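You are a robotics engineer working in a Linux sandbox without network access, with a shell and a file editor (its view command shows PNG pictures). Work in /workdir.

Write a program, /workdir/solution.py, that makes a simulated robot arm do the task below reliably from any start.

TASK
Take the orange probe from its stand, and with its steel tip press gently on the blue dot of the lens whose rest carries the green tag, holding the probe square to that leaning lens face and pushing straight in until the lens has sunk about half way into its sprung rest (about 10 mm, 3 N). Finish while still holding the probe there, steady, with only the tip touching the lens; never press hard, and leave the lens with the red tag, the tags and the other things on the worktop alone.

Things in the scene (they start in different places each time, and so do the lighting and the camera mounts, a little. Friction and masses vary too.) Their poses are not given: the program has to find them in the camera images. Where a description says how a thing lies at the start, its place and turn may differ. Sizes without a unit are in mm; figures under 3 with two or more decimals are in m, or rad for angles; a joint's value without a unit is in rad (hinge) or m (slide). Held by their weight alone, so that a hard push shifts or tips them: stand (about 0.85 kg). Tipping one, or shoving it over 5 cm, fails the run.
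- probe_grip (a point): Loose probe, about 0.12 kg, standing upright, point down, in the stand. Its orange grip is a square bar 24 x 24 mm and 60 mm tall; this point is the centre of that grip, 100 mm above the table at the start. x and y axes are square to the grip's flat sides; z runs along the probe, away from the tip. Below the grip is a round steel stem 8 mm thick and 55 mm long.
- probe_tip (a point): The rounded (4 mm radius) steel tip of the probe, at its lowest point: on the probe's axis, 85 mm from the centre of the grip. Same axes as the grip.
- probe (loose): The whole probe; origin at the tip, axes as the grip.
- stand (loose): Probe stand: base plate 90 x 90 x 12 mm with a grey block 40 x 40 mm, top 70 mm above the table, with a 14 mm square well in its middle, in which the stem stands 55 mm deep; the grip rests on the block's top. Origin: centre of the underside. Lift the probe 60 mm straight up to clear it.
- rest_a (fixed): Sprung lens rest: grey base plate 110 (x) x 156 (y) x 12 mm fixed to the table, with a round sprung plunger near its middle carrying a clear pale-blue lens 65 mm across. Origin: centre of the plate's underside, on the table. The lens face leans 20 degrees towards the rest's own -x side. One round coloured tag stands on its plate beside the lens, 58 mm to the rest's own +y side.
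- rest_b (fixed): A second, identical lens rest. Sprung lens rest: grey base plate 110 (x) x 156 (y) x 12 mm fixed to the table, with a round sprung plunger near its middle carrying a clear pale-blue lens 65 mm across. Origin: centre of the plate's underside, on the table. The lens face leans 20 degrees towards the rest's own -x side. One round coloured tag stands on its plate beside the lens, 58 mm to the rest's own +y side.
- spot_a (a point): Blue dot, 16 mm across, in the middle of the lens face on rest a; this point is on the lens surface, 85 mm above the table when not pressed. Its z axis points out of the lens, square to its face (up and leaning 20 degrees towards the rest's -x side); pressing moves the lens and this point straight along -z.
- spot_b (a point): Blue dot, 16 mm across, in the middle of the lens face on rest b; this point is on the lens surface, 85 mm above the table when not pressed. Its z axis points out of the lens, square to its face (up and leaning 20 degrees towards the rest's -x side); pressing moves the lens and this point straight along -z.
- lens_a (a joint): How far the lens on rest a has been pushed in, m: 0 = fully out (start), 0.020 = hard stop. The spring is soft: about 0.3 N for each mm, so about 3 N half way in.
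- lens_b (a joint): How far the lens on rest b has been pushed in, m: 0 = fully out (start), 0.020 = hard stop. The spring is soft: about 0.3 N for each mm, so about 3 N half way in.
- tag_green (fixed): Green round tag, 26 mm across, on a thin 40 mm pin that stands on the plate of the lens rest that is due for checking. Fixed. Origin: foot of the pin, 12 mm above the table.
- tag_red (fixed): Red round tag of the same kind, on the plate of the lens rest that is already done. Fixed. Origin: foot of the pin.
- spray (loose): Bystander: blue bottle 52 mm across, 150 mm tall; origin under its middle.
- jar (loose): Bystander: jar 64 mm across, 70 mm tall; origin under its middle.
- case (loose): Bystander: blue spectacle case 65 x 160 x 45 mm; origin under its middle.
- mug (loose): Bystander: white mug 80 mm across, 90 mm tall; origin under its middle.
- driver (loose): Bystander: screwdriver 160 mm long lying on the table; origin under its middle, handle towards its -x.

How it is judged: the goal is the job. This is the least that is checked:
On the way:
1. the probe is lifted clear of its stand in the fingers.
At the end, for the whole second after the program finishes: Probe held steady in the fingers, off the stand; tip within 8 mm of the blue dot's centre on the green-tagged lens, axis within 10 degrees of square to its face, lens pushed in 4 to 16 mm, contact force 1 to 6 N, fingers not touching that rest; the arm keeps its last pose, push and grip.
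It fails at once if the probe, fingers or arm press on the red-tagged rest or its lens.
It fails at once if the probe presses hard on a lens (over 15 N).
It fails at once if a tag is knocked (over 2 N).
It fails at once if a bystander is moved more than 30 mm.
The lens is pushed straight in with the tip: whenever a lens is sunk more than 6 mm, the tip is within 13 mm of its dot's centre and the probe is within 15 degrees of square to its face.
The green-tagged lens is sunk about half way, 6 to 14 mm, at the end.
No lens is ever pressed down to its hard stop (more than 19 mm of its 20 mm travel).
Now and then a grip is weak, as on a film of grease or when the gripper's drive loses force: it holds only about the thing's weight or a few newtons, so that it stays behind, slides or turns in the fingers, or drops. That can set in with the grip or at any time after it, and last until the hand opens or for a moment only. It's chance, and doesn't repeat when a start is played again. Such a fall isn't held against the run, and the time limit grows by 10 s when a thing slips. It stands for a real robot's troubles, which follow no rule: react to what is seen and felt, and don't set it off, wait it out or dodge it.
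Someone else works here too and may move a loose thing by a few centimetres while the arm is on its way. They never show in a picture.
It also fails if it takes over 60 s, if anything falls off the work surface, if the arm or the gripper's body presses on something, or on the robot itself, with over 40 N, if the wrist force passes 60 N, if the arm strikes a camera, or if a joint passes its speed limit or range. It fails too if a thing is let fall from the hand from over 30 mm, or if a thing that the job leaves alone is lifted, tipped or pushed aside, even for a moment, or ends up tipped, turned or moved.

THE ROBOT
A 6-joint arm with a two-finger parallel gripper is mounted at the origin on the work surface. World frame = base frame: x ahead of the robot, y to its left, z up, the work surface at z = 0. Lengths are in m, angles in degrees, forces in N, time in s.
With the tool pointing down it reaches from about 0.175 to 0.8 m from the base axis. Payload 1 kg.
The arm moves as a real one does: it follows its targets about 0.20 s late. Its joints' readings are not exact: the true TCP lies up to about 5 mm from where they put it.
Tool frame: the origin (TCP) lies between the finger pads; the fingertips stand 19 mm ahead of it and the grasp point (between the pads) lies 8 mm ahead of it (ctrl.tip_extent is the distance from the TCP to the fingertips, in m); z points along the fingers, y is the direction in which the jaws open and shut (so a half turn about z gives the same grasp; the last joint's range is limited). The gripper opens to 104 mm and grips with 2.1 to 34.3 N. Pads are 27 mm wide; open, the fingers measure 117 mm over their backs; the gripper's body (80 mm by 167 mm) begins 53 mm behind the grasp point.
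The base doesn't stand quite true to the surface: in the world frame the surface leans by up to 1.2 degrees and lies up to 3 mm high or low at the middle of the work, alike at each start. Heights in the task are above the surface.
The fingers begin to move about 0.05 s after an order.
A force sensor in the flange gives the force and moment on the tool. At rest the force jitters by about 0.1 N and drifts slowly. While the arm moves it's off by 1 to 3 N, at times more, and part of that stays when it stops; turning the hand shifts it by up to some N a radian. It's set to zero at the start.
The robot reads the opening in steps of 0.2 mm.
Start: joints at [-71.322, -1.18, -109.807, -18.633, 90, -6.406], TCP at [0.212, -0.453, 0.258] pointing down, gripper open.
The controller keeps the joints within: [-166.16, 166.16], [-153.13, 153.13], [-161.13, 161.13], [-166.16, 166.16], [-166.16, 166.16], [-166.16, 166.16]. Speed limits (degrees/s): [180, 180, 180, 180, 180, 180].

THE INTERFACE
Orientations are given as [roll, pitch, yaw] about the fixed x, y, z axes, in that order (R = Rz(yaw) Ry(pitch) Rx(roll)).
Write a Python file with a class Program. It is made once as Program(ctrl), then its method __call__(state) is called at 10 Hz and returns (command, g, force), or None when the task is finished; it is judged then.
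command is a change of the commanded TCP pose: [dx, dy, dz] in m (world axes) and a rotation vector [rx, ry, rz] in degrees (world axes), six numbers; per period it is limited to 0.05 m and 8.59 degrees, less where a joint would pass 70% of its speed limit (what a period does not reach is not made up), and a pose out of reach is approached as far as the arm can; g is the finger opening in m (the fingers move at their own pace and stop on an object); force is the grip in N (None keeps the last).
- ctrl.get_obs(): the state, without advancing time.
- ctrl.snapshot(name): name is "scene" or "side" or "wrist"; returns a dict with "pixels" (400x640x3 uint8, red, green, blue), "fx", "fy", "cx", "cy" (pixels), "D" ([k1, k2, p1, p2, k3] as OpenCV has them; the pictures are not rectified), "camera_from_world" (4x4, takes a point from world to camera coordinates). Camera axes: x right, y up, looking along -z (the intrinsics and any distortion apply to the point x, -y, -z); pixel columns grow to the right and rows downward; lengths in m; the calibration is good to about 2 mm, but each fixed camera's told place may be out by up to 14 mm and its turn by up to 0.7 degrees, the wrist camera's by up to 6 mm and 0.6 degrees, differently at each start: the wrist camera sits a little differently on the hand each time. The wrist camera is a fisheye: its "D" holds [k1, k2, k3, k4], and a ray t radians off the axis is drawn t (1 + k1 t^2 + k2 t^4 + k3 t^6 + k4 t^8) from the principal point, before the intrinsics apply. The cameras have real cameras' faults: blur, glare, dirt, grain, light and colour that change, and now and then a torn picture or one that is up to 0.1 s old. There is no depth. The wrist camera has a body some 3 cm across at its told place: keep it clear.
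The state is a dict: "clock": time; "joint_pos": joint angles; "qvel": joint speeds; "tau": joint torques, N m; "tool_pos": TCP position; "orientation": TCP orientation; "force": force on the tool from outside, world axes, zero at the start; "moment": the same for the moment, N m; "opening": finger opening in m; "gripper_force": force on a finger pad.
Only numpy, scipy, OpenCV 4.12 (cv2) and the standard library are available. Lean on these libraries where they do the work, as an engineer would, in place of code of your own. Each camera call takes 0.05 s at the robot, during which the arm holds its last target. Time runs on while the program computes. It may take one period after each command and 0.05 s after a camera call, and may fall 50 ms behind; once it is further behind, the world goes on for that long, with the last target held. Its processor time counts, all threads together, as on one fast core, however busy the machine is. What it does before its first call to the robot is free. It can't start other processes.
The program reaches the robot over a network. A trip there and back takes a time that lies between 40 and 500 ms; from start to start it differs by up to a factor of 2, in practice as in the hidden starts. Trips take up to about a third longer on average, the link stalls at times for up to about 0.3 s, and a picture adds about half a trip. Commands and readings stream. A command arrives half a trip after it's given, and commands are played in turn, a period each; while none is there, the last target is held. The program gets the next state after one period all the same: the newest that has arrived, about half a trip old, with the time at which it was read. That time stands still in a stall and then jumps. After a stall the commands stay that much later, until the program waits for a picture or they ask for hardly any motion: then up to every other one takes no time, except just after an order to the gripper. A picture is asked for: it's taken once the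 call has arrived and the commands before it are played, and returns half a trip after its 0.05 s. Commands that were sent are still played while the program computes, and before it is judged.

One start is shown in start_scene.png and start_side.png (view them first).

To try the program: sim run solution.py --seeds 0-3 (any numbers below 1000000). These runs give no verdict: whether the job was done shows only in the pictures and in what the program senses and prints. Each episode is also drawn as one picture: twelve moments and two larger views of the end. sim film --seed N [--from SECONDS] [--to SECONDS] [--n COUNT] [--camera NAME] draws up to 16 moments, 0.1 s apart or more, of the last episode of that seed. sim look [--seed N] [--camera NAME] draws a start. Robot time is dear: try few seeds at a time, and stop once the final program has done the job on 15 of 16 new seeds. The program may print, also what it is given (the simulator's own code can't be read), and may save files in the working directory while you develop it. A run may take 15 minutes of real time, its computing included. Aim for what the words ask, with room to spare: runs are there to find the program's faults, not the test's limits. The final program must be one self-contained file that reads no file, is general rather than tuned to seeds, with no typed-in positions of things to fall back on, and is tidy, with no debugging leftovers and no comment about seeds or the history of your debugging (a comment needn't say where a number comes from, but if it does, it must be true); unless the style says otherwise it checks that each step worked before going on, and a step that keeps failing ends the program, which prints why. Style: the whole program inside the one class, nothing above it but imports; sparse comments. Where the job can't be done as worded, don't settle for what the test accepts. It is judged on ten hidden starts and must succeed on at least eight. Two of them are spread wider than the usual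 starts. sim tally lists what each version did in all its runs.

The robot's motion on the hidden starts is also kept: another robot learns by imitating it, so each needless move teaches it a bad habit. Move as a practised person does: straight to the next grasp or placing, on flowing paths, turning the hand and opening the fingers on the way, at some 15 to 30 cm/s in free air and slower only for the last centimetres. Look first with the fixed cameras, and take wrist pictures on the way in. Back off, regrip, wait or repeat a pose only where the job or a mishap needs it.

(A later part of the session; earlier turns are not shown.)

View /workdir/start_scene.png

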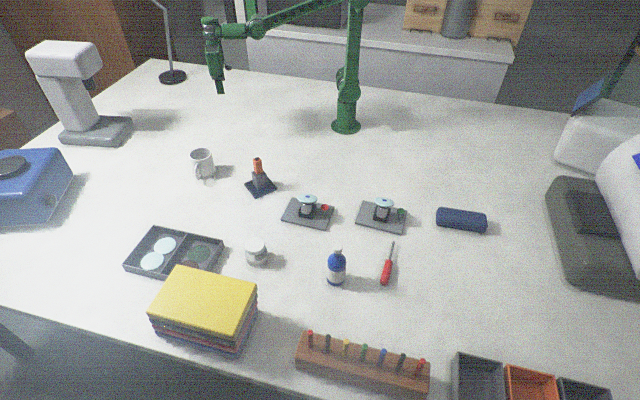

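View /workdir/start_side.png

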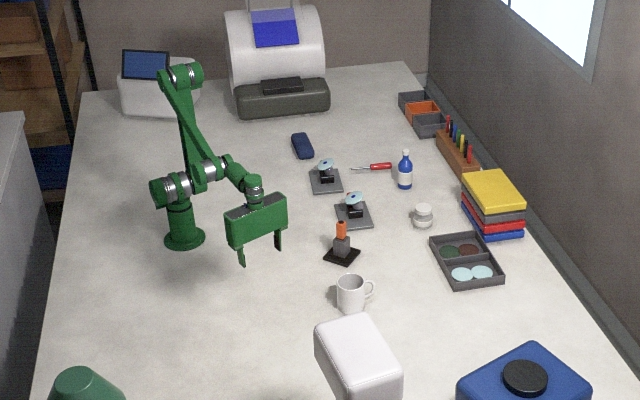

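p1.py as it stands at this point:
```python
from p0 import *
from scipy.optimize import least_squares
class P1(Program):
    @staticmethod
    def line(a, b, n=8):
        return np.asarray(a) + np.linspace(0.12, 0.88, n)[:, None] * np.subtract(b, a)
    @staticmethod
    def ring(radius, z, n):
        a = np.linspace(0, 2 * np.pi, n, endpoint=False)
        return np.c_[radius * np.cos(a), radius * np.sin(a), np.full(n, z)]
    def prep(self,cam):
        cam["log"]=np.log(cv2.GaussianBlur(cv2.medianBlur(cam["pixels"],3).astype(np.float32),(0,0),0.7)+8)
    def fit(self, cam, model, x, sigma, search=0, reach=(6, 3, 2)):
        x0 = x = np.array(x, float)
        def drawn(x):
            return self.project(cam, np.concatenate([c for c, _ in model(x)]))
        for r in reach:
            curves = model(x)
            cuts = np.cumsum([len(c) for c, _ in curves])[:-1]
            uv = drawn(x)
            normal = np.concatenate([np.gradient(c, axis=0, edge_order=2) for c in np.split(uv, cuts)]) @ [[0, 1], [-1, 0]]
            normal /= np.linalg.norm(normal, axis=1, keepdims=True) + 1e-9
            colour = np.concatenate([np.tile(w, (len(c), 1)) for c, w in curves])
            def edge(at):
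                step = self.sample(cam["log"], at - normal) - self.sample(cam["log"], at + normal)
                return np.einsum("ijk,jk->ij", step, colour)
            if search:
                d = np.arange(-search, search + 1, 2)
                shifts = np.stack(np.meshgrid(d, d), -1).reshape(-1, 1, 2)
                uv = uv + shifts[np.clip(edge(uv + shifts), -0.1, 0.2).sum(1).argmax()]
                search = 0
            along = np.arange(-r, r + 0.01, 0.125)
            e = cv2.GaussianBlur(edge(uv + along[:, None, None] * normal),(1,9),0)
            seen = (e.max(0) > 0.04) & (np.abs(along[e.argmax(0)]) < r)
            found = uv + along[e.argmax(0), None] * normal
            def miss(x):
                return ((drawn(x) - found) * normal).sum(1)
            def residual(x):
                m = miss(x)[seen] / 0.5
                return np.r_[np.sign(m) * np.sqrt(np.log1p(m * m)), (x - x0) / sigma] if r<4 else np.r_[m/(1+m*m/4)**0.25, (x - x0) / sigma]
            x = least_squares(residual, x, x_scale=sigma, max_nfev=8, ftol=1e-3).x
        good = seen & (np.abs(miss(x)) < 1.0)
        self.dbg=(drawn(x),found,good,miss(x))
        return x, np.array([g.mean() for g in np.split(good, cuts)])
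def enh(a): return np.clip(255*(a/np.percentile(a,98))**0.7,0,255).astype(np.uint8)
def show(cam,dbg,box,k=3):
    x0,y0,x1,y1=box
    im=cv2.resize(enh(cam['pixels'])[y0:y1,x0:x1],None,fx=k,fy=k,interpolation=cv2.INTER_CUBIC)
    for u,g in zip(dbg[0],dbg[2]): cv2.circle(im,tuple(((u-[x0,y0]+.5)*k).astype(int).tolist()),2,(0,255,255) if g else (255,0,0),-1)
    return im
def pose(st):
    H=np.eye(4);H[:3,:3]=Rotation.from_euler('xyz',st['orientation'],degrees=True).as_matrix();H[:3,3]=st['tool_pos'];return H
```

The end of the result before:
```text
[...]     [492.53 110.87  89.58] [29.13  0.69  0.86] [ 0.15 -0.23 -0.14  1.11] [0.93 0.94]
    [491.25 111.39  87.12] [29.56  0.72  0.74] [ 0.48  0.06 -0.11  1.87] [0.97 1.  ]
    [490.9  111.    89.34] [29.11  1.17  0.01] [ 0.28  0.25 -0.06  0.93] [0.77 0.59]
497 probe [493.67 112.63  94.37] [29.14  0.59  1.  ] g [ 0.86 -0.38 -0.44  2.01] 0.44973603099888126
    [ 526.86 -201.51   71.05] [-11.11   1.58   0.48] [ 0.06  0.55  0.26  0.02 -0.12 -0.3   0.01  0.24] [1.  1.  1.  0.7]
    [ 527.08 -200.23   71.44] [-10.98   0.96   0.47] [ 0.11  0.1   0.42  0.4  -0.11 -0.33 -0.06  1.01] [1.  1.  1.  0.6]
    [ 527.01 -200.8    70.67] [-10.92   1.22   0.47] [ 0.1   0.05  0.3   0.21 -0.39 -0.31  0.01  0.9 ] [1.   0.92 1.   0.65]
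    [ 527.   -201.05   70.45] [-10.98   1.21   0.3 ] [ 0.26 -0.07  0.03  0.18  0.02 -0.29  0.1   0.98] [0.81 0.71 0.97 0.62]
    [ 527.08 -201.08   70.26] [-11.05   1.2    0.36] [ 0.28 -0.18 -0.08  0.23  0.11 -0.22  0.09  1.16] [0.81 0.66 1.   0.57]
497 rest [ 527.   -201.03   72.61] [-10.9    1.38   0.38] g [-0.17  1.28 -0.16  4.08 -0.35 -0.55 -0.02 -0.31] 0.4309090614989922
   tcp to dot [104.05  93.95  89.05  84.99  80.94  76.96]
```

```bash
cd /workdir; cat > solution.py <<'E'
import cv2
import numpy as np
from scipy.interpolate import BSpline
from scipy.optimize import least_squares
from scipy.spatial.transform import Rotation


class Program:
    """Takes the probe from its stand and presses the green-tagged lens half way in."""

    class Failure(Exception):
        pass

    class Lost(Exception):
        pass

    PERIOD = 0.1
    START_TCP, START_YAW = np.array([0.212, -0.453, 0.258]), np.radians(-64.916)
    UP = np.array([0.0, 0.0, 1.0])
    FLIP = np.diag([1.0, -1.0, -1.0, 1.0])
    SPEED, ACCELERATION = 0.28, 0.6
    OPEN, GRIP, FIRM_GRIP = 0.07, 16.0, 34.0
    GRIP_HEIGHT, TIP, DOT_HEIGHT, LEAN, SINK = 0.1, 0.085, 0.085, np.radians(20), 0.01

    # RGB weights: what a thing has more of than its surroundings.
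    DARK = np.full(3, -1 / 3)
    ORANGE = np.array([1.0, -0.3, -0.7])
    BLUE = np.array([-0.5, -0.8, 0.8])
    GLASS = np.array([-0.6, 0.7, 0.5])
    GREEN = np.array([-0.8, 1.0, -0.2])

    # Points on the edges of a unit box, with the two faces that meet at each.
    FACES = np.array([(s * np.eye(3)[i], t * np.eye(3)[i - 1])
                      for i in range(3) for s in (1, -1) for t in (1, -1)]).repeat(10, 0)
    ALONG = np.cross(FACES[:, 0], FACES[:, 1])
    EDGES = FACES.sum(1) + ALONG * np.tile(np.linspace(-0.8, 0.8, 10), 12)[:, None]

    def __init__(self, ctrl):
        self.ctrl = ctrl
        self.state = self.target = self.told_mount = self.mount = None
        self.held = None  # the probe's pose in the tool frame
        self.opening, self.force = self.OPEN, self.GRIP
        self.steps = self.job()

    def __call__(self, state):
        self.state = state
        try:
            return next(self.steps, None)
        except self.Failure as why:
            print(f"Stopped: {why}.")
            return None

    # The job

    def job(self):
        self.target = self.tool_pose()
        if np.linalg.norm(self.target[:3, 3] - self.START_TCP) < 0.01:
            # The arm starts a little off the pose that the commands count from.
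            self.target = self.frame(self.START_TCP, yaw=self.START_YAW) @ self.FLIP
        probe, rests = self.survey()
        self.calibrate()
        for _ in range(4):
            try:
                probe = yield from self.pick(probe, rests[0][3])
                rest = yield from self.carry(rests)
                yield from self.press(rest)
                return
            except self.Lost:
                print("The probe slipped out of the fingers.")
                self.held = None
        raise self.Failure("the probe keeps slipping out of the fingers")

    def pick(self, probe, next_yaw):
        self.opening, self.force = self.OPEN, self.GRIP
        yaw = next_yaw + 0.3 * self.wrap(self.heading(self.target) - next_yaw)
        for _ in range(4):
            above = self.grasp_pose(np.r_[probe[:2], self.GRIP_HEIGHT + 0.085, probe[3]], yaw)
            over = self.target[:3, 3].copy()
            over[2] = max(over[2], above[2, 3])
            yield from self.glide(above, [over, above[:3, 3] + 0.5 * (over[2] - above[2, 3]) * self.UP])
            seen = self.find_probe((yield from self.look()), probe)
            if seen is None:
                continue
            probe, yaw = seen, self.heading(above)
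            grasp = self.grasp_pose(probe, yaw)
            if not (yield from self.glide(grasp, [probe[:3] + 0.075 * self.UP, probe[:3] + 0.03 * self.UP],
                                          speed=0.15, slow=(0.02, 0.07), limit=10)):
                continue
            seen = self.find_probe((yield from self.look(1)), probe)
            if seen is not None and np.linalg.norm((seen - probe)[:2]) > 0.005:
                probe = seen
                if abs((probe[:3] - grasp[:3, 3]) @ grasp[:3, 1]) > 0.018:
                    continue
                yield from self.glide(self.grasp_pose(probe, yaw), speed=0.08)
                yield from self.wait(2)
            if (yield from self.close()):
                self.held = self.FLIP
                return probe
        raise self.Failure("could not find and grip the probe in its stand")

    def close(self):
        self.opening = 0.0
        for _ in range(25):
            yield from self.wait(1)
            if self.state["opening"] < 0.027 and (self.state["gripper_force"] > 1 or self.state["opening"] < 0.02):
                break
        if 0.021 < self.state["opening"] < 0.027:
            return True
        self.opening = self.OPEN
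        yield from self.wait(4)
        return False

    def carry(self, rests):
        start = self.target[:3, 3]
        via, straight = [start + 0.03 * self.UP, start + 0.15 * self.UP], 0.09
        for _ in range(5):
            dot = self.dot_pose(rests[0])
            hover = self.press_pose(dot, 0.05)
            yield from self.glide(hover, via and via + [hover[:3, 3] + 0.04 * dot[:3, 2]], turn_after=straight)
            via, straight = [], 0
            cam = yield from self.look()
            rest, tint = self.find_rest(cam, rests[0])
            if rest is None:
                continue
            rests[0] = rest
            if tint > 0 and self.find_held(cam):
                return rest
            if tint < 0:
                rests.reverse()
                via = [self.target[:3, 3] + 0.04 * self.UP]
        raise self.Failure("could not see the green-tagged lens and the probe from close by")

    def press(self, rest):
        dot = self.dot_pose(rest)
        normal = dot[:3, 2]
        aimed = False
        for _ in range(12):
            if not aimed:
                via = [self.press_pose(dot, gap)[:3, 3] for gap in (0.025, 0.005)]
                aimed = yield from self.glide(self.press_pose(dot, -self.SINK), via, speed=0.12,
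                                              slow=(0.018, 0.025), limit=8)
            before = self.held
            cam = yield from self.look(3)
            sink = self.find_sink(cam, rest)
            if sink is None or not self.find_held(cam):
                aimed = True
                continue
            slid = np.linalg.norm(self.tip(self.held) - self.tip(before)) > 0.003
            if slid:
                print("The probe shifted in the fingers.")
                self.force = self.FIRM_GRIP
            probe = np.linalg.inv(dot) @ cam["tool"] @ self.held
            off, tilt = np.linalg.norm(self.tip(probe)[:2]), np.degrees(np.arccos(min(probe[2, 2], 1)))
            if off > 0.0045 or tilt > 6 or not aimed:
                yield from self.glide(self.frame((sink + 0.025) * normal) @ self.target, speed=0.08)
                aimed = False
            elif abs(sink - self.SINK) > 0.002:
                yield from self.glide(self.frame((sink - self.SINK) * normal) @ self.target, speed=0.025, limit=6)
            elif not slid:
                print(f"Done: lens {1000 * sink:.1f} mm in, tip {1000 * off:.1f} mm off centre, {tilt:.1f} deg off square.")
                return
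        raise self.Failure("could not hold the lens half way in")

    # Poses

    @staticmethod
    def frame(p=(0, 0, 0), pitch=0.0, yaw=0.0):
        cp, sp, cy, sy = np.cos(pitch), np.sin(pitch), np.cos(yaw), np.sin(yaw)
        return np.array([[cy * cp, -sy, cy * sp, p[0]], [sy * cp, cy, sy * sp, p[1]], [-sp, 0, cp, p[2]], [0, 0, 0, 1]])

    @staticmethod
    def wrap(angle, period=2 * np.pi):
        return (angle + period / 2) % period - period / 2

    @staticmethod
    def heading(pose):
        return np.arctan2(pose[1, 0], pose[0, 0])

    def tool_pose(self):
        pose = self.frame(self.state["tool_pos"])
        pose[:3, :3] = Rotation.from_euler("xyz", self.state["orientation"], degrees=True).as_matrix()
        return pose

    def tip(self, probe):
        return probe[:3, 3] - self.TIP * probe[:3, 2]

    def grasp_pose(self, probe, near_yaw):
        return self.frame(probe[:3], yaw=near_yaw + self.wrap(probe[3] - near_yaw, np.pi / 2)) @ self.FLIP

    def dot_pose(self, rest):
        return self.frame(rest[:3], -self.LEAN, rest[3])

    def press_pose(self, dot, gap):
        return dot @ self.frame((self.TIP + gap) * self.UP) @ np.linalg.inv(self.held)

    # Motion

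    def command(self, pose):
        if self.held is not None:
            if self.state["opening"] < 0.02:
                raise self.Lost
            if self.state["gripper_force"] < 0.9 * self.pad_force:
                self.force = self.FIRM_GRIP
        self.pad_force = max(self.state["gripper_force"], 0 if self.held is None else self.pad_force)
        turn = Rotation.from_matrix(pose[:3, :3] @ self.target[:3, :3].T).as_rotvec(degrees=True)
        shift, self.target = pose[:3, 3] - self.target[:3, 3], pose
        return np.r_[shift, turn], self.opening, self.force

    def wait(self, periods):
        for _ in range(periods):
            yield self.command(self.target)

    def glide(self, goal, via=(), speed=SPEED, slow=(0, SPEED), turn_after=0.0, limit=np.inf):
        """Follows a spline to goal, the last slow[0] m at slow[1] m/s. False if the force changes by limit."""
        start, force = self.target, self.state["force"]
        points = [start[:3, 3], *(via or [(start[:3, 3] + goal[:3, 3]) / 2]), goal[:3, 3]]
        path = BSpline(np.r_[0, 0, np.linspace(0, 1, len(points) - 1), 1, 1], points, 2)(np.linspace(0, 1, 200))
        arc = np.r_[0, np.cumsum(np.linalg.norm(np.diff(path, axis=0), axis=1) + 1e-9)]
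        length = arc[-1]
        turn = Rotation.from_matrix(goal[:3, :3] @ start[:3, :3].T).as_rotvec()
        speed = min(speed, 0.8 * (length - turn_after) / (np.linalg.norm(turn) + 1e-9))
        s = (np.arange(400) + 0.5) * length / 400
        braking = np.minimum(length - s, np.maximum(length - slow[0] - s, 0) + slow[1] ** 2 / (2 * self.ACCELERATION))
        pace = np.minimum(speed, np.sqrt(2 * self.ACCELERATION * np.minimum(s, braking)))
        times = np.r_[0, np.cumsum(length / 400 / pace)]
        ticks = np.linspace(0, times[-1], int(np.ceil(times[-1] / self.PERIOD)) + 1)[1:]
        for done in np.interp(ticks, times, np.linspace(0, length, 401)):
            if np.linalg.norm(self.state["force"] - force) > limit:
                return False
            u = np.clip((done - turn_after) / (length - turn_after), 0, 1)
            pose = self.frame([np.interp(done, arc, axis) for axis in path.T])
            pose[:3, :3] = Rotation.from_rotvec(turn * u * u * (3 - 2 * u)).as_matrix() @ start[:3, :3]
            yield self.command(pose)
        return True

    # Pictures

    @staticmethod
    def project(cam, points):
        view, D = cam["camera_from_world"], cam["D"]
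        p = points @ view[:3, :3].T + view[:3, 3]
        xy = p[..., :2] * [1, -1] / np.maximum(-p[..., 2:], 1e-3)
        r2 = (xy * xy).sum(-1, keepdims=True) + 1e-12
        if len(D) == 4:
            t = np.arctan(np.sqrt(r2))
            gain = t * np.polyval([*D[::-1], 1], t * t) / np.sqrt(r2)
        else:
            gain = np.polyval([D[4], D[1], D[0], 1], r2)
        return xy * gain * [cam["fx"], cam["fy"]] + [cam["cx"], cam["cy"]]

    @staticmethod
    def sample(image, uv):
        return cv2.remap(image, uv.astype(np.float32), None, cv2.INTER_LINEAR, borderMode=cv2.BORDER_REPLICATE)

    def fixed_picture(self, name):
        cam = dict(self.ctrl.snapshot(name))
        pixels = cam["pixels"]
        table = cv2.medianBlur(cv2.resize(pixels, None, fx=0.25, fy=0.25, interpolation=cv2.INTER_AREA), 25)
        table = cv2.resize(cv2.blur(table.astype(np.float32), (5, 5)), pixels.shape[1::-1])
        cam["image"] = cv2.GaussianBlur(pixels.astype(np.float32), (0, 0), 0.6) / (table + 1)
        return cam

    def wrist_picture(self):
        cam = dict(self.ctrl.snapshot("wrist"))
        self.state = self.ctrl.get_obs()
        image = cv2.GaussianBlur(cv2.medianBlur(cam["pixels"], 3).astype(np.float32), (0, 0), 0.7)
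        cam["image"] = image / (np.median(image[:300:6, ::6], axis=(0, 1)) + 1)
        return cam

    @staticmethod
    def placed(cam, view):
        return dict(cam, camera_from_world=view, eye=np.linalg.inv(view)[:3, 3])

    def look(self, settle=2):
        yield from self.wait(settle)
        cam = self.wrist_picture()
        if np.abs(self.state["qvel"]).max() < 1 and np.linalg.norm(self.state["tool_pos"] - self.target[:3, 3]) > 0.005:
            self.target = self.tool_pose()
        cam["tool"] = np.linalg.inv(cam["camera_from_world"]) @ self.told_mount
        return self.placed(cam, self.mount @ np.linalg.inv(cam["tool"]))

    # Rough places, from colour blobs on level planes

    CELL = 0.003

    def grid(self, low, high):
        return np.stack(np.meshgrid(*(np.arange(a, b, self.CELL) for a, b in zip(low, high)), indexing="ij"), -1)

    def level(self, cam, xy, height):
        points = np.concatenate([xy, np.full(xy.shape[:-1] + (1,), height)], -1)
        return self.sample(cam["image"], self.project(cam, points))

    def blobs(self, plane, colour, inner, outer):
        tint = plane @ np.float32(colour)
        return cv2.GaussianBlur(tint, (0, 0), inner / self.CELL) - cv2.GaussianBlur(tint, (0, 0), outer / self.CELL)

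    @staticmethod
    def peaks(grid, score, count):
        top = (score == cv2.dilate(score, np.ones((21, 21)))) & (score > 0)
        order = np.argsort(-score[top])[:count]
        return list(zip(grid[top][order], score[top][order]))

    def plate(self, cam, xy, half, span):
        """Contrast, centre and yaw of the dark rectangle that fits best near xy."""
        t, one = np.linspace(-0.85, 0.85, 7), np.ones(7)
        rim = np.r_[np.c_[one, t], np.c_[-one, t], np.c_[t, one], np.c_[t, -one]]
        pairs = rim * half + np.multiply.outer([0.005, -0.005], np.trunc(rim))
        centres = self.grid(xy - 0.012, xy + 0.013).reshape(-1, 1, 1, 2)
        yaws = np.radians(np.arange(-span, span, 5))
        points = np.array([centres + pairs @ self.frame(yaw=yaw)[:2, :2].T for yaw in yaws])
        grey = self.level(cam, points.reshape(len(yaws), -1, 2), 0.008).mean(-1).reshape(points.shape[:-1])
        contrast = np.clip((grey[:, :, 0] - grey[:, :, 1]) / 0.3, -1, 1).mean(-1)
        i, j = np.unravel_index(contrast.argmax(), contrast.shape)
        return contrast[i, j], centres[j, 0, 0], yaws[i]

    def spot_rests(self, cam, grid):
        face = self.level(cam, grid, self.DOT_HEIGHT)
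        dots = self.blobs(face, (-0.6, -0.9, 1), 0.004, 0.01).clip(0)
        glass = self.blobs(face, (-1, 0.7, 0.5), 0.014, 0.04).clip(0)
        tags = self.blobs(self.level(cam, grid, 0.054), self.GREEN, 0.006, 0.02)
        found = []
        for xy, strength in self.peaks(grid, np.sqrt(dots * glass), 6):
            contrast, _, yaw = self.plate(cam, xy, (0.055, 0.078), 90)
            tints = []
            for side in (0.058, -0.058):
                near = np.r_[0, tags[np.linalg.norm(grid - xy - side * self.frame(yaw=yaw)[:2, 1], axis=-1) < 0.014]]
                tints.append(near[np.abs(near).argmax()])
            turned = int(abs(tints[1]) > abs(tints[0]) + 0.06)
            score = min(strength / 0.07, 1) * (contrast + 2 * min(abs(tints[turned]), 0.1))
            found.append((score, tints[turned], np.r_[xy, self.DOT_HEIGHT, self.wrap(yaw + np.pi * turned)]))
        found = sorted((f for f in found if f[0] > 0.35), key=lambda f: -f[0])[:2]
        found.sort(key=lambda f: -f[1])
        if found and (found[0][1] > 0.07 or found[0][1] > max(found[-1][1] + 0.08, -0.05)):
            return [f[2] for f in found]
        return None

    def spot_probe(self, cam, grid, rests):
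        orange = np.minimum(*(self.blobs(self.level(cam, grid, z), self.ORANGE, 0.009, 0.03) for z in (0.09, 0.115)))
        best, probe = 0.3, None
        for xy, strength in self.peaks(grid, orange, 6):
            if all(np.linalg.norm(xy - rest[:2]) > 0.085 for rest in rests):
                contrast, centre, yaw = self.plate(cam, xy, (0.045, 0.045), 45)
                score = min(strength / 0.08, 1) * contrast
                if score > best:
                    best, probe = score, np.r_[centre, self.GRIP_HEIGHT, yaw]
        return probe

    def survey(self):
        grid = self.grid((0.1, -0.6), (0.82, 0.6))
        rests = None
        for name in ("scene", "scene", "side", "scene", "side"):
            cam = self.fixed_picture(name)
            rests = rests or self.spot_rests(cam, grid)
            probe = rests and self.spot_probe(cam, grid, rests)
            if probe is not None:
                return probe, rests
        raise self.Failure(f"the fixed cameras do not show the {'probe' if rests else 'green-tagged rest'}")

    # Exact poses, from outlines fitted to the wrist picture.
    # An outline is (points, anticlockwise tangents, colour weights); zero weights hide a point.

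    @staticmethod
    def ring(pose, radius, height, colour, count=32):
        angle = np.arange(count)[:, None] * 2 * np.pi / count
        c, s = np.cos(angle), np.sin(angle)
        x, y, z, p = pose[:3].T
        return p + height * z + radius * (c * x + s * y), c * y - s * x, np.broadcast_to(colour, (count, 3))

    def grip_outline(self, pose, eye):
        axes, half = pose[:3, :3], np.array([0.0117, 0.0117, 0.0273])
        centre = pose[:3, 3] + 0.0027 * axes[:, 2]
        facing = (self.FACES @ ((eye - centre) @ axes / half) > 1).astype(float)
        bar = (self.EDGES * half) @ axes.T + centre, self.ALONG @ axes.T, np.outer(facing @ [1, -1], self.ORANGE)
        return [bar, self.ring(pose, 0.0083, 0.0325, -self.ORANGE)]

    def tip_outline(self, pose, eye):
        centre = self.tip(pose) + 0.004 * pose[:3, 2]
        ray = (eye - centre) / np.linalg.norm(eye - centre)
        side = np.cross(ray, pose[:3, 2])
        side /= np.linalg.norm(side)
        return [part[:11] for part in self.ring(np.c_[side, np.cross(ray, side), ray, centre], 0.004, 0, self.ORANGE, 20)]

    def rest_outline(self, rest, sink, tint=1):
        dot = self.dot_pose(rest)
        tag = self.frame(rest[:3], yaw=rest[3]) @ self.frame((0, 0.058, -0.03))
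        return [self.ring(dot, 0.03225, -0.0055 - sink, self.GLASS, 64), self.ring(dot, 0.0078, -sink, self.BLUE),
                self.ring(tag, 0.0126, 0, tint * self.GREEN)]

    def fit(self, cam, model, guess, spread, search=0, reaches=(8, 4, 2.5)):
        """Returns the parameters that lay model(x) on the picture's edges, and the share found of each outline."""
        x = guess = np.array(guess, float)

        def strength(at):
            step = self.sample(cam["image"], at - normal) - self.sample(cam["image"], at + normal)
            return np.einsum("ijk,jk->ij", step, colours[used].astype(np.float32))

        def miss(x):
            drawn = self.project(cam, np.concatenate([part[0] for part in model(x)])[used])
            return ((drawn - found) * normal).sum(1)

        def residual(scaled):
            m = miss(guess + scaled * spread)[seen] / (0.25 * reach)
            return np.r_[np.sign(m) * np.sqrt(np.log1p(m * m)), scaled]

        for reach in reaches:
            parts = model(x)
            points, tangents, colours = (np.concatenate(a) for a in zip(*parts))
            used = colours.any(1)
            uv = self.project(cam, points[used])
            normal = (self.project(cam, (points + 1e-4 * tangents)[used]) - uv) @ [[0, 1], [-1, 0]]
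            normal /= np.linalg.norm(normal, axis=1, keepdims=True) + 1e-12
            if search:
                shifts = np.mgrid[-search:search + 1:2, -search:search + 1:2].T.reshape(-1, 1, 2)
                uv, search = uv + shifts[strength(uv + shifts).clip(-0.05, 0.15).sum(1).argmax()], 0
            offsets = np.arange(-reach, reach + 0.01, 0.125)
            profile = cv2.GaussianBlur(strength(uv + offsets[:, None, None] * normal), (1, 17), 0)
            offset = offsets[profile.argmax(0)]
            found, seen = uv + offset[:, None] * normal, (profile.max(0) > 0.025) & (np.abs(offset) < reach)
            x = guess + spread * least_squares(residual, (x - guess) / spread, method="lm", ftol=2e-3, max_nfev=60).x
        owner = np.repeat(np.arange(len(parts)), [len(part[0]) for part in parts])[used]
        return x, np.bincount(owner, seen & (np.abs(miss(x)) < 1.3)) / np.bincount(owner)

    @staticmethod
    def best(fits, weights, enough, least):
        result = None
        for x, shares in fits:
            score = np.average(shares, weights=weights)
            if score > least:
                result, least = x, score
            if score > enough:
                break
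        return result

    def calibrate(self):
        """Finds how the wrist camera sits on the hand from the outline of the open fingers."""
        h = self.state["opening"] / 2
        lines = np.array([[(0.0122, h, 0.019), (-0.0122, h, 0.019)], [(-0.0122, h, 0.019), (-0.0122, h, -0.005)],
                          [(0.0135, h + 0.0083, -0.025), (0.0135, h + 0.0056, 0.019)]])
        lines = np.r_[lines, lines[:, ::-1] * [1, -1, 1]].repeat(12, 0)
        tangents = lines[:, 1] - lines[:, 0]
        points = lines[:, 0] + tangents * np.tile(np.linspace(0.1, 0.9, 12), 6)[:, None]

        def error(x):
            pose = self.frame(cam["eye"] + x[:3])
            pose[:3, :3] = cv2.Rodrigues(x[3:])[0]
            return pose @ self.frame(-cam["eye"])

        def model(x):
            pose = error(x)
            return [(points @ pose[:3, :3].T + pose[:3, 3], tangents, np.broadcast_to(self.DARK, points.shape))]

        for _ in range(4):
            cam = self.wrist_picture()
            self.told_mount = cam["camera_from_world"] @ self.tool_pose()
            cam = self.placed(cam, self.told_mount)
            x, shares = self.fit(cam, model, np.zeros(6), np.full(6, 0.003), search=30)
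            if shares[0] > 0.75:
                self.mount = self.told_mount @ error(x)
                return
        raise self.Failure("the wrist camera does not show the fingers")

    def find_probe(self, cam, near):
        def model(x):
            return self.grip_outline(self.frame(x[:3], yaw=x[3]), cam["eye"])

        grid = self.grid(near[:2] - 0.1, near[:2] + 0.1)
        orange = self.blobs(self.level(cam, grid, near[2] + 0.005), self.ORANGE, 0.01, 0.025)
        fits = (self.fit(cam, model, np.r_[xy, near[2], near[3] + turn], np.r_[0.02, 0.02, 0.005, 0.4], 16, (8, 6, 4, 2.5))
                for xy, _ in self.peaks(grid, orange, 2) for turn in (0, 0.5, -0.5))
        return self.best(fits, (2, 1), 0.75, 0.5)

    def find_held(self, cam):
        """Updates the probe's pose in the fingers, in which it can slide and turn about the jaw axis."""
        def pose(x):
            return self.FLIP @ self.frame(x[:3], x[3])

        def model(x):
            return [*self.grip_outline(pose(x), cam["eye"]), self.tip_outline(pose(x), cam["eye"])]

        cam = self.placed(cam, self.mount)
        last = self.FLIP @ self.held
        guesses = [np.r_[last[0, 3], 0, last[2, 3], np.arctan2(last[0, 2], last[2, 2])]]
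        guesses += [(0, 0, z, pitch) for pitch in (0, 0.25, -0.25) for z in (0.008, 0, -0.01, -0.022, -0.035)]
        fits = (self.fit(cam, model, guess, np.r_[0.006, 0.001, 0.01, 0.1], 14, (8, 6, 4, 2.5)) for guess in guesses)
        x = self.best(fits, (4, 2, 1), 0.62, 0.35)
        if x is not None:
            self.held = pose(x)
        return x is not None

    def find_rest(self, cam, near):
        """The rest's pose and its tag: 1 green, -1 red, 0 not seen."""
        rest = None
        for tint in (1, -1):
            x, shares = self.fit(cam, lambda x: self.rest_outline(x, 0, tint), near, np.r_[0.04, 0.04, 0.012, 0.3],
                                 70, (14, 8, 4, 2.5))
            if shares[0] > 0.35:
                rest = x
                if shares[2] > 0.55:
                    return rest, tint
        return rest, 0

    def find_sink(self, cam, rest):
        """How far the lens has moved in, measured against its fixed tag."""
        fits = (self.fit(cam, lambda x: self.rest_outline(np.r_[x[:3], rest[3]], x[3]), np.r_[rest[:3], sink],
                         np.r_[0.001, 0.001, 0.0005, 0.02]) for sink in (self.SINK, 0))
        x = self.best(fits, (2, 1, 2), 0.6, 0.4)
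        return None if x is None else x[3]
E
cat > devtail.py <<'E'

Base=Program
class Program(Base):
    def __init__(s,ctrl):
        np.set_printoptions(precision=2,suppress=True,linewidth=200)
        s.log=[];s.pics=[];s.id=None;s.lastg=None
        class C:
            def get_obs(_): return ctrl.get_obs()
            def snapshot(_,n):
                c=ctrl.snapshot(n)
                if s.id is None: s.id='%06d'%(abs(c['camera_from_world'][:3,3].sum())*1e6%1e6)
                s.pics.append((n,c,ctrl.get_obs()));return c
        super().__init__(C())
    def __call__(s,st):
        c=super().__call__(st)
        s.log.append((st,s.target,s.opening,s.force))
        g=(round(st['gripper_force']),round(st['opening']*1e3))
        if s.held is not None and g!=s.lastg: print('  grip %.1f'%st['clock'],g,s.force);s.lastg=g
        if c is None:
            import pickle,time
            f='data/r_%d_%s.pkl'%(time.time()%1e5,s.id);pickle.dump((s.log,s.pics,s.told_mount,s.mount),open(f,'wb'));print(f)
        return c
    def fit(s,*a,**k):
        r=super().fit(*a,**k);s.q=getattr(s,'q',[])+[r[1]];return r
    def say(s,n,*a):
        q=getattr(s,'q',[]);print('%.1f'%s.state['clock'],n,*a,'q',len(q),max(q,key=np.mean) if q else '');s.q=[]
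    def f(s,x): return None if x is None else np.r_[x[:3]*1e3,np.degrees(x[3:])]
    def survey(s):
        r=super().survey();s.say('survey',s.f(r[0]),s.f(r[1][0]));return r
    def calibrate(s):
        super().calibrate();s.q=[]
    def find_probe(s,*a):
        r=super().find_probe(*a);s.say('probe',s.f(r));return r
    def find_rest(s,*a):
        r=super().find_rest(*a);s.f0=s.state['force'];s.say('rest',s.f(r[0]),r[1]);return r
    def find_held(s,*a):
        r=super().find_held(*a);h=s.FLIP@s.held;s.say('held',r,s.f(np.r_[h[:3,3],np.arctan2(h[0,2],h[2,2])]));return r
    def find_sink(s,c,rest):
        r=super().find_sink(c,rest);s.say('sink',r and round(r*1e3,1),'F %.1f'%((s.state['force']-s.f0)@s.dot_pose(rest)[:3,2]));return r
E
cat solution.py devtail.py > dev.py; sim run dev.py --seeds 0-3
```

```text
seed 0: ran (14.76 s, 0.76 s of it while the program computed)
  peaks (forces smoothed over 0.04 s; joint_speed as a share of its limit): {'wrist_N': 2.16, 'joint_speed': 0.41}
  printed:
    0.0 survey [475. 267. 100. -40.] [ 646. -153.   85.   10.] q 0 
    4.7 probe [490.51 262.31  89.75 -41.35] q 1 [0.7 1. ]
    6.3 probe [490.98 261.96  95.14 -41.23] q 6 [0.75 0.47]
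      grip 6.8 (16, 24) 16.0
    9.9 rest [ 656.73 -151.32   78.07    7.46] 1 q 1 [1. 1. 1.]
    9.9 held True [ 1.79 -0.22  7.58  0.91] q 16 [0.68 0.41 0.  ]
    12.5 sink 6.8 F 1.8 q 1 [0.67 0.84 1.  ]
    12.5 held True [ 1.63 -0.2   7.23  0.68] q 1 [0.7  0.31 1.  ]
    13.3 sink 10.3 F 2.8 q 1 [0.67 0.84 1.  ]
    13.3 held True [ 1.48 -0.18  6.91  0.67] q 1 [0.68 0.31 1.  ]
    Done: lens 10.3 mm in, tip 0.3 mm off centre, 0.3 deg off square.
    data/r_16107_192744.pkl
seed 1: ran (15.93 s, 1.3 s of it while the program computed)
  peaks (forces smoothed over 0.04 s; joint_speed as a share of its limit): {'wrist_N': 1.99, 'joint_speed': 0.26}
  printed:
    0.0 survey [478. 357. 100.  25.] [ 610. -102.   85.    0.] q 0 
    5.1 probe [458.45 355.09  96.4   21.66] q 1 [0.97 1.  ]
    6.6 probe [458.96 355.39  97.52  21.39] q 6 [0.75 0.56]
      grip 7.3 (16, 24) 16.0
    10.5 rest [ 588.09 -107.     78.07   -2.81] 1 q 1 [0.7  0.69 0.97]
    10.5 held True [ 0.43 -0.03  1.45 -0.09] q 16 [0.63 0.34 1.  ]
    13.2 sink 6.6 F 2.3 q 1 [0.69 0.84 1.  ]
    13.2 held True [ 0.51 -0.04  1.57 -0.3 ] q 16 [0.65 0.41 0.91]
    14.5 sink 10.1 F 3.2 q 1 [0.69 0.84 1.  ]
    14.5 held True [ 0.57 -0.08  1.75 -0.34] q 1 [0.67 0.41 0.91]
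    Done: lens 10.1 mm in, tip 0.5 mm off centre, 0.3 deg off square.
    data/r_16109_167457.pkl
seed 2: ran (14.23 s, 1.64 s of it while the program computed)
  peaks (forces smoothed over 0.04 s; joint_speed as a share of its limit): {'wrist_N': 2.33, 'joint_speed': 0.24}
  printed:
    0.0 survey [505. -39. 100.  40.] [631. 267.  85. -15.] q 0 
    3.7 probe [487.97 -58.02  88.5   43.65] q 1 [0.75 0.94]
    5.3 probe [488.48 -57.7   90.3   44.22] q 6 [0.6  0.53]
      grip 5.9 (16, 24) 16.0
      grip 6.1 (12, 24) 34.0
      grip 6.2 (9, 24) 34.0
      grip 6.5 (34, 24) 34.0
    8.7 rest [629.87 256.14  83.5  -14.12] 1 q 1 [0.95 1.   1.  ]
    8.7 held True [ 0.4   0.11 -1.64  0.55] q 16 [0.6  0.41 1.  ]
    11.1 sink 7.2 F 2.3 q 1 [0.7  0.88 1.  ]
    11.1 held True [ 0.25  0.12 -1.87  0.37] q 16 [0.6  0.34 0.82]
    12.4 sink 10.4 F 2.9 q 1 [0.7  0.84 1.  ]
    12.4 held True [ 0.13  0.12 -2.19  0.41] q 16 [0.6  0.41 0.73]
    Done: lens 10.4 mm in, tip 0.4 mm off centre, 0.2 deg off square.
    data/r_16110_152735.pkl
seed 3: ran (17.67 s, 2.08 s of it while the program computed)
  peaks (forces smoothed over 0.04 s; joint_speed as a share of its limit): {'wrist_N': 1.83, 'joint_speed': 0.26}
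  printed:
    0.0 survey [592. 204. 100.  -5.] [ 433. -201.   85.    5.] q 0 
    4.9 probe [580.07 204.1   94.25  -3.15] q 1 [0.92 1.  ]
    6.4 probe [580.38 203.93  94.59  -2.68] q 6 [0.6  0.41]
      grip 7.1 (16, 24) 16.0
    10.3 rest [ 413.94 -205.68   76.78    2.78] 1 q 1 [0.67 0.62 1.  ]
    10.3 held True [-0.83  0.02 -8.2   1.58] q 16 [0.6  0.16 1.  ]
    12.8 sink 1.2 F 0.2 q 1 [0.67 0.81 0.84]
    12.8 held True [ 0.21 -0.01  1.63 -0.04] q 16 [0.62 0.19 1.  ]
    The probe shifted in the fingers.
      grip 13.6 (34, 24) 34.0
    14.4 sink 5.3 F 1.6 q 1 [0.66 0.84 0.88]
    14.4 held True [-0.09  0.   -0.4   1.06] q 16 [0.53 0.5  0.82]
    15.8 sink 9.7 F 3.1 q 1 [0.66 0.78 1.  ]
    15.8 held True [ 0.16 -0.02  0.24  1.29] q 16 [0.62 0.19 1.  ]
    Done: lens 9.7 mm in, tip 1.1 mm off centre, 0.3 deg off square.
    data/r_16110_144161.pkl
seed 0 drawn, picture: /workdir/pics/film_23_0.png
seed 1 drawn, picture: /workdir/pics/film_23_1.png
seed 2 drawn, picture: /workdir/pics/film_23_2.png
seed 3 drawn, picture: /workdir/pics/film_23_3.png
4 run
```

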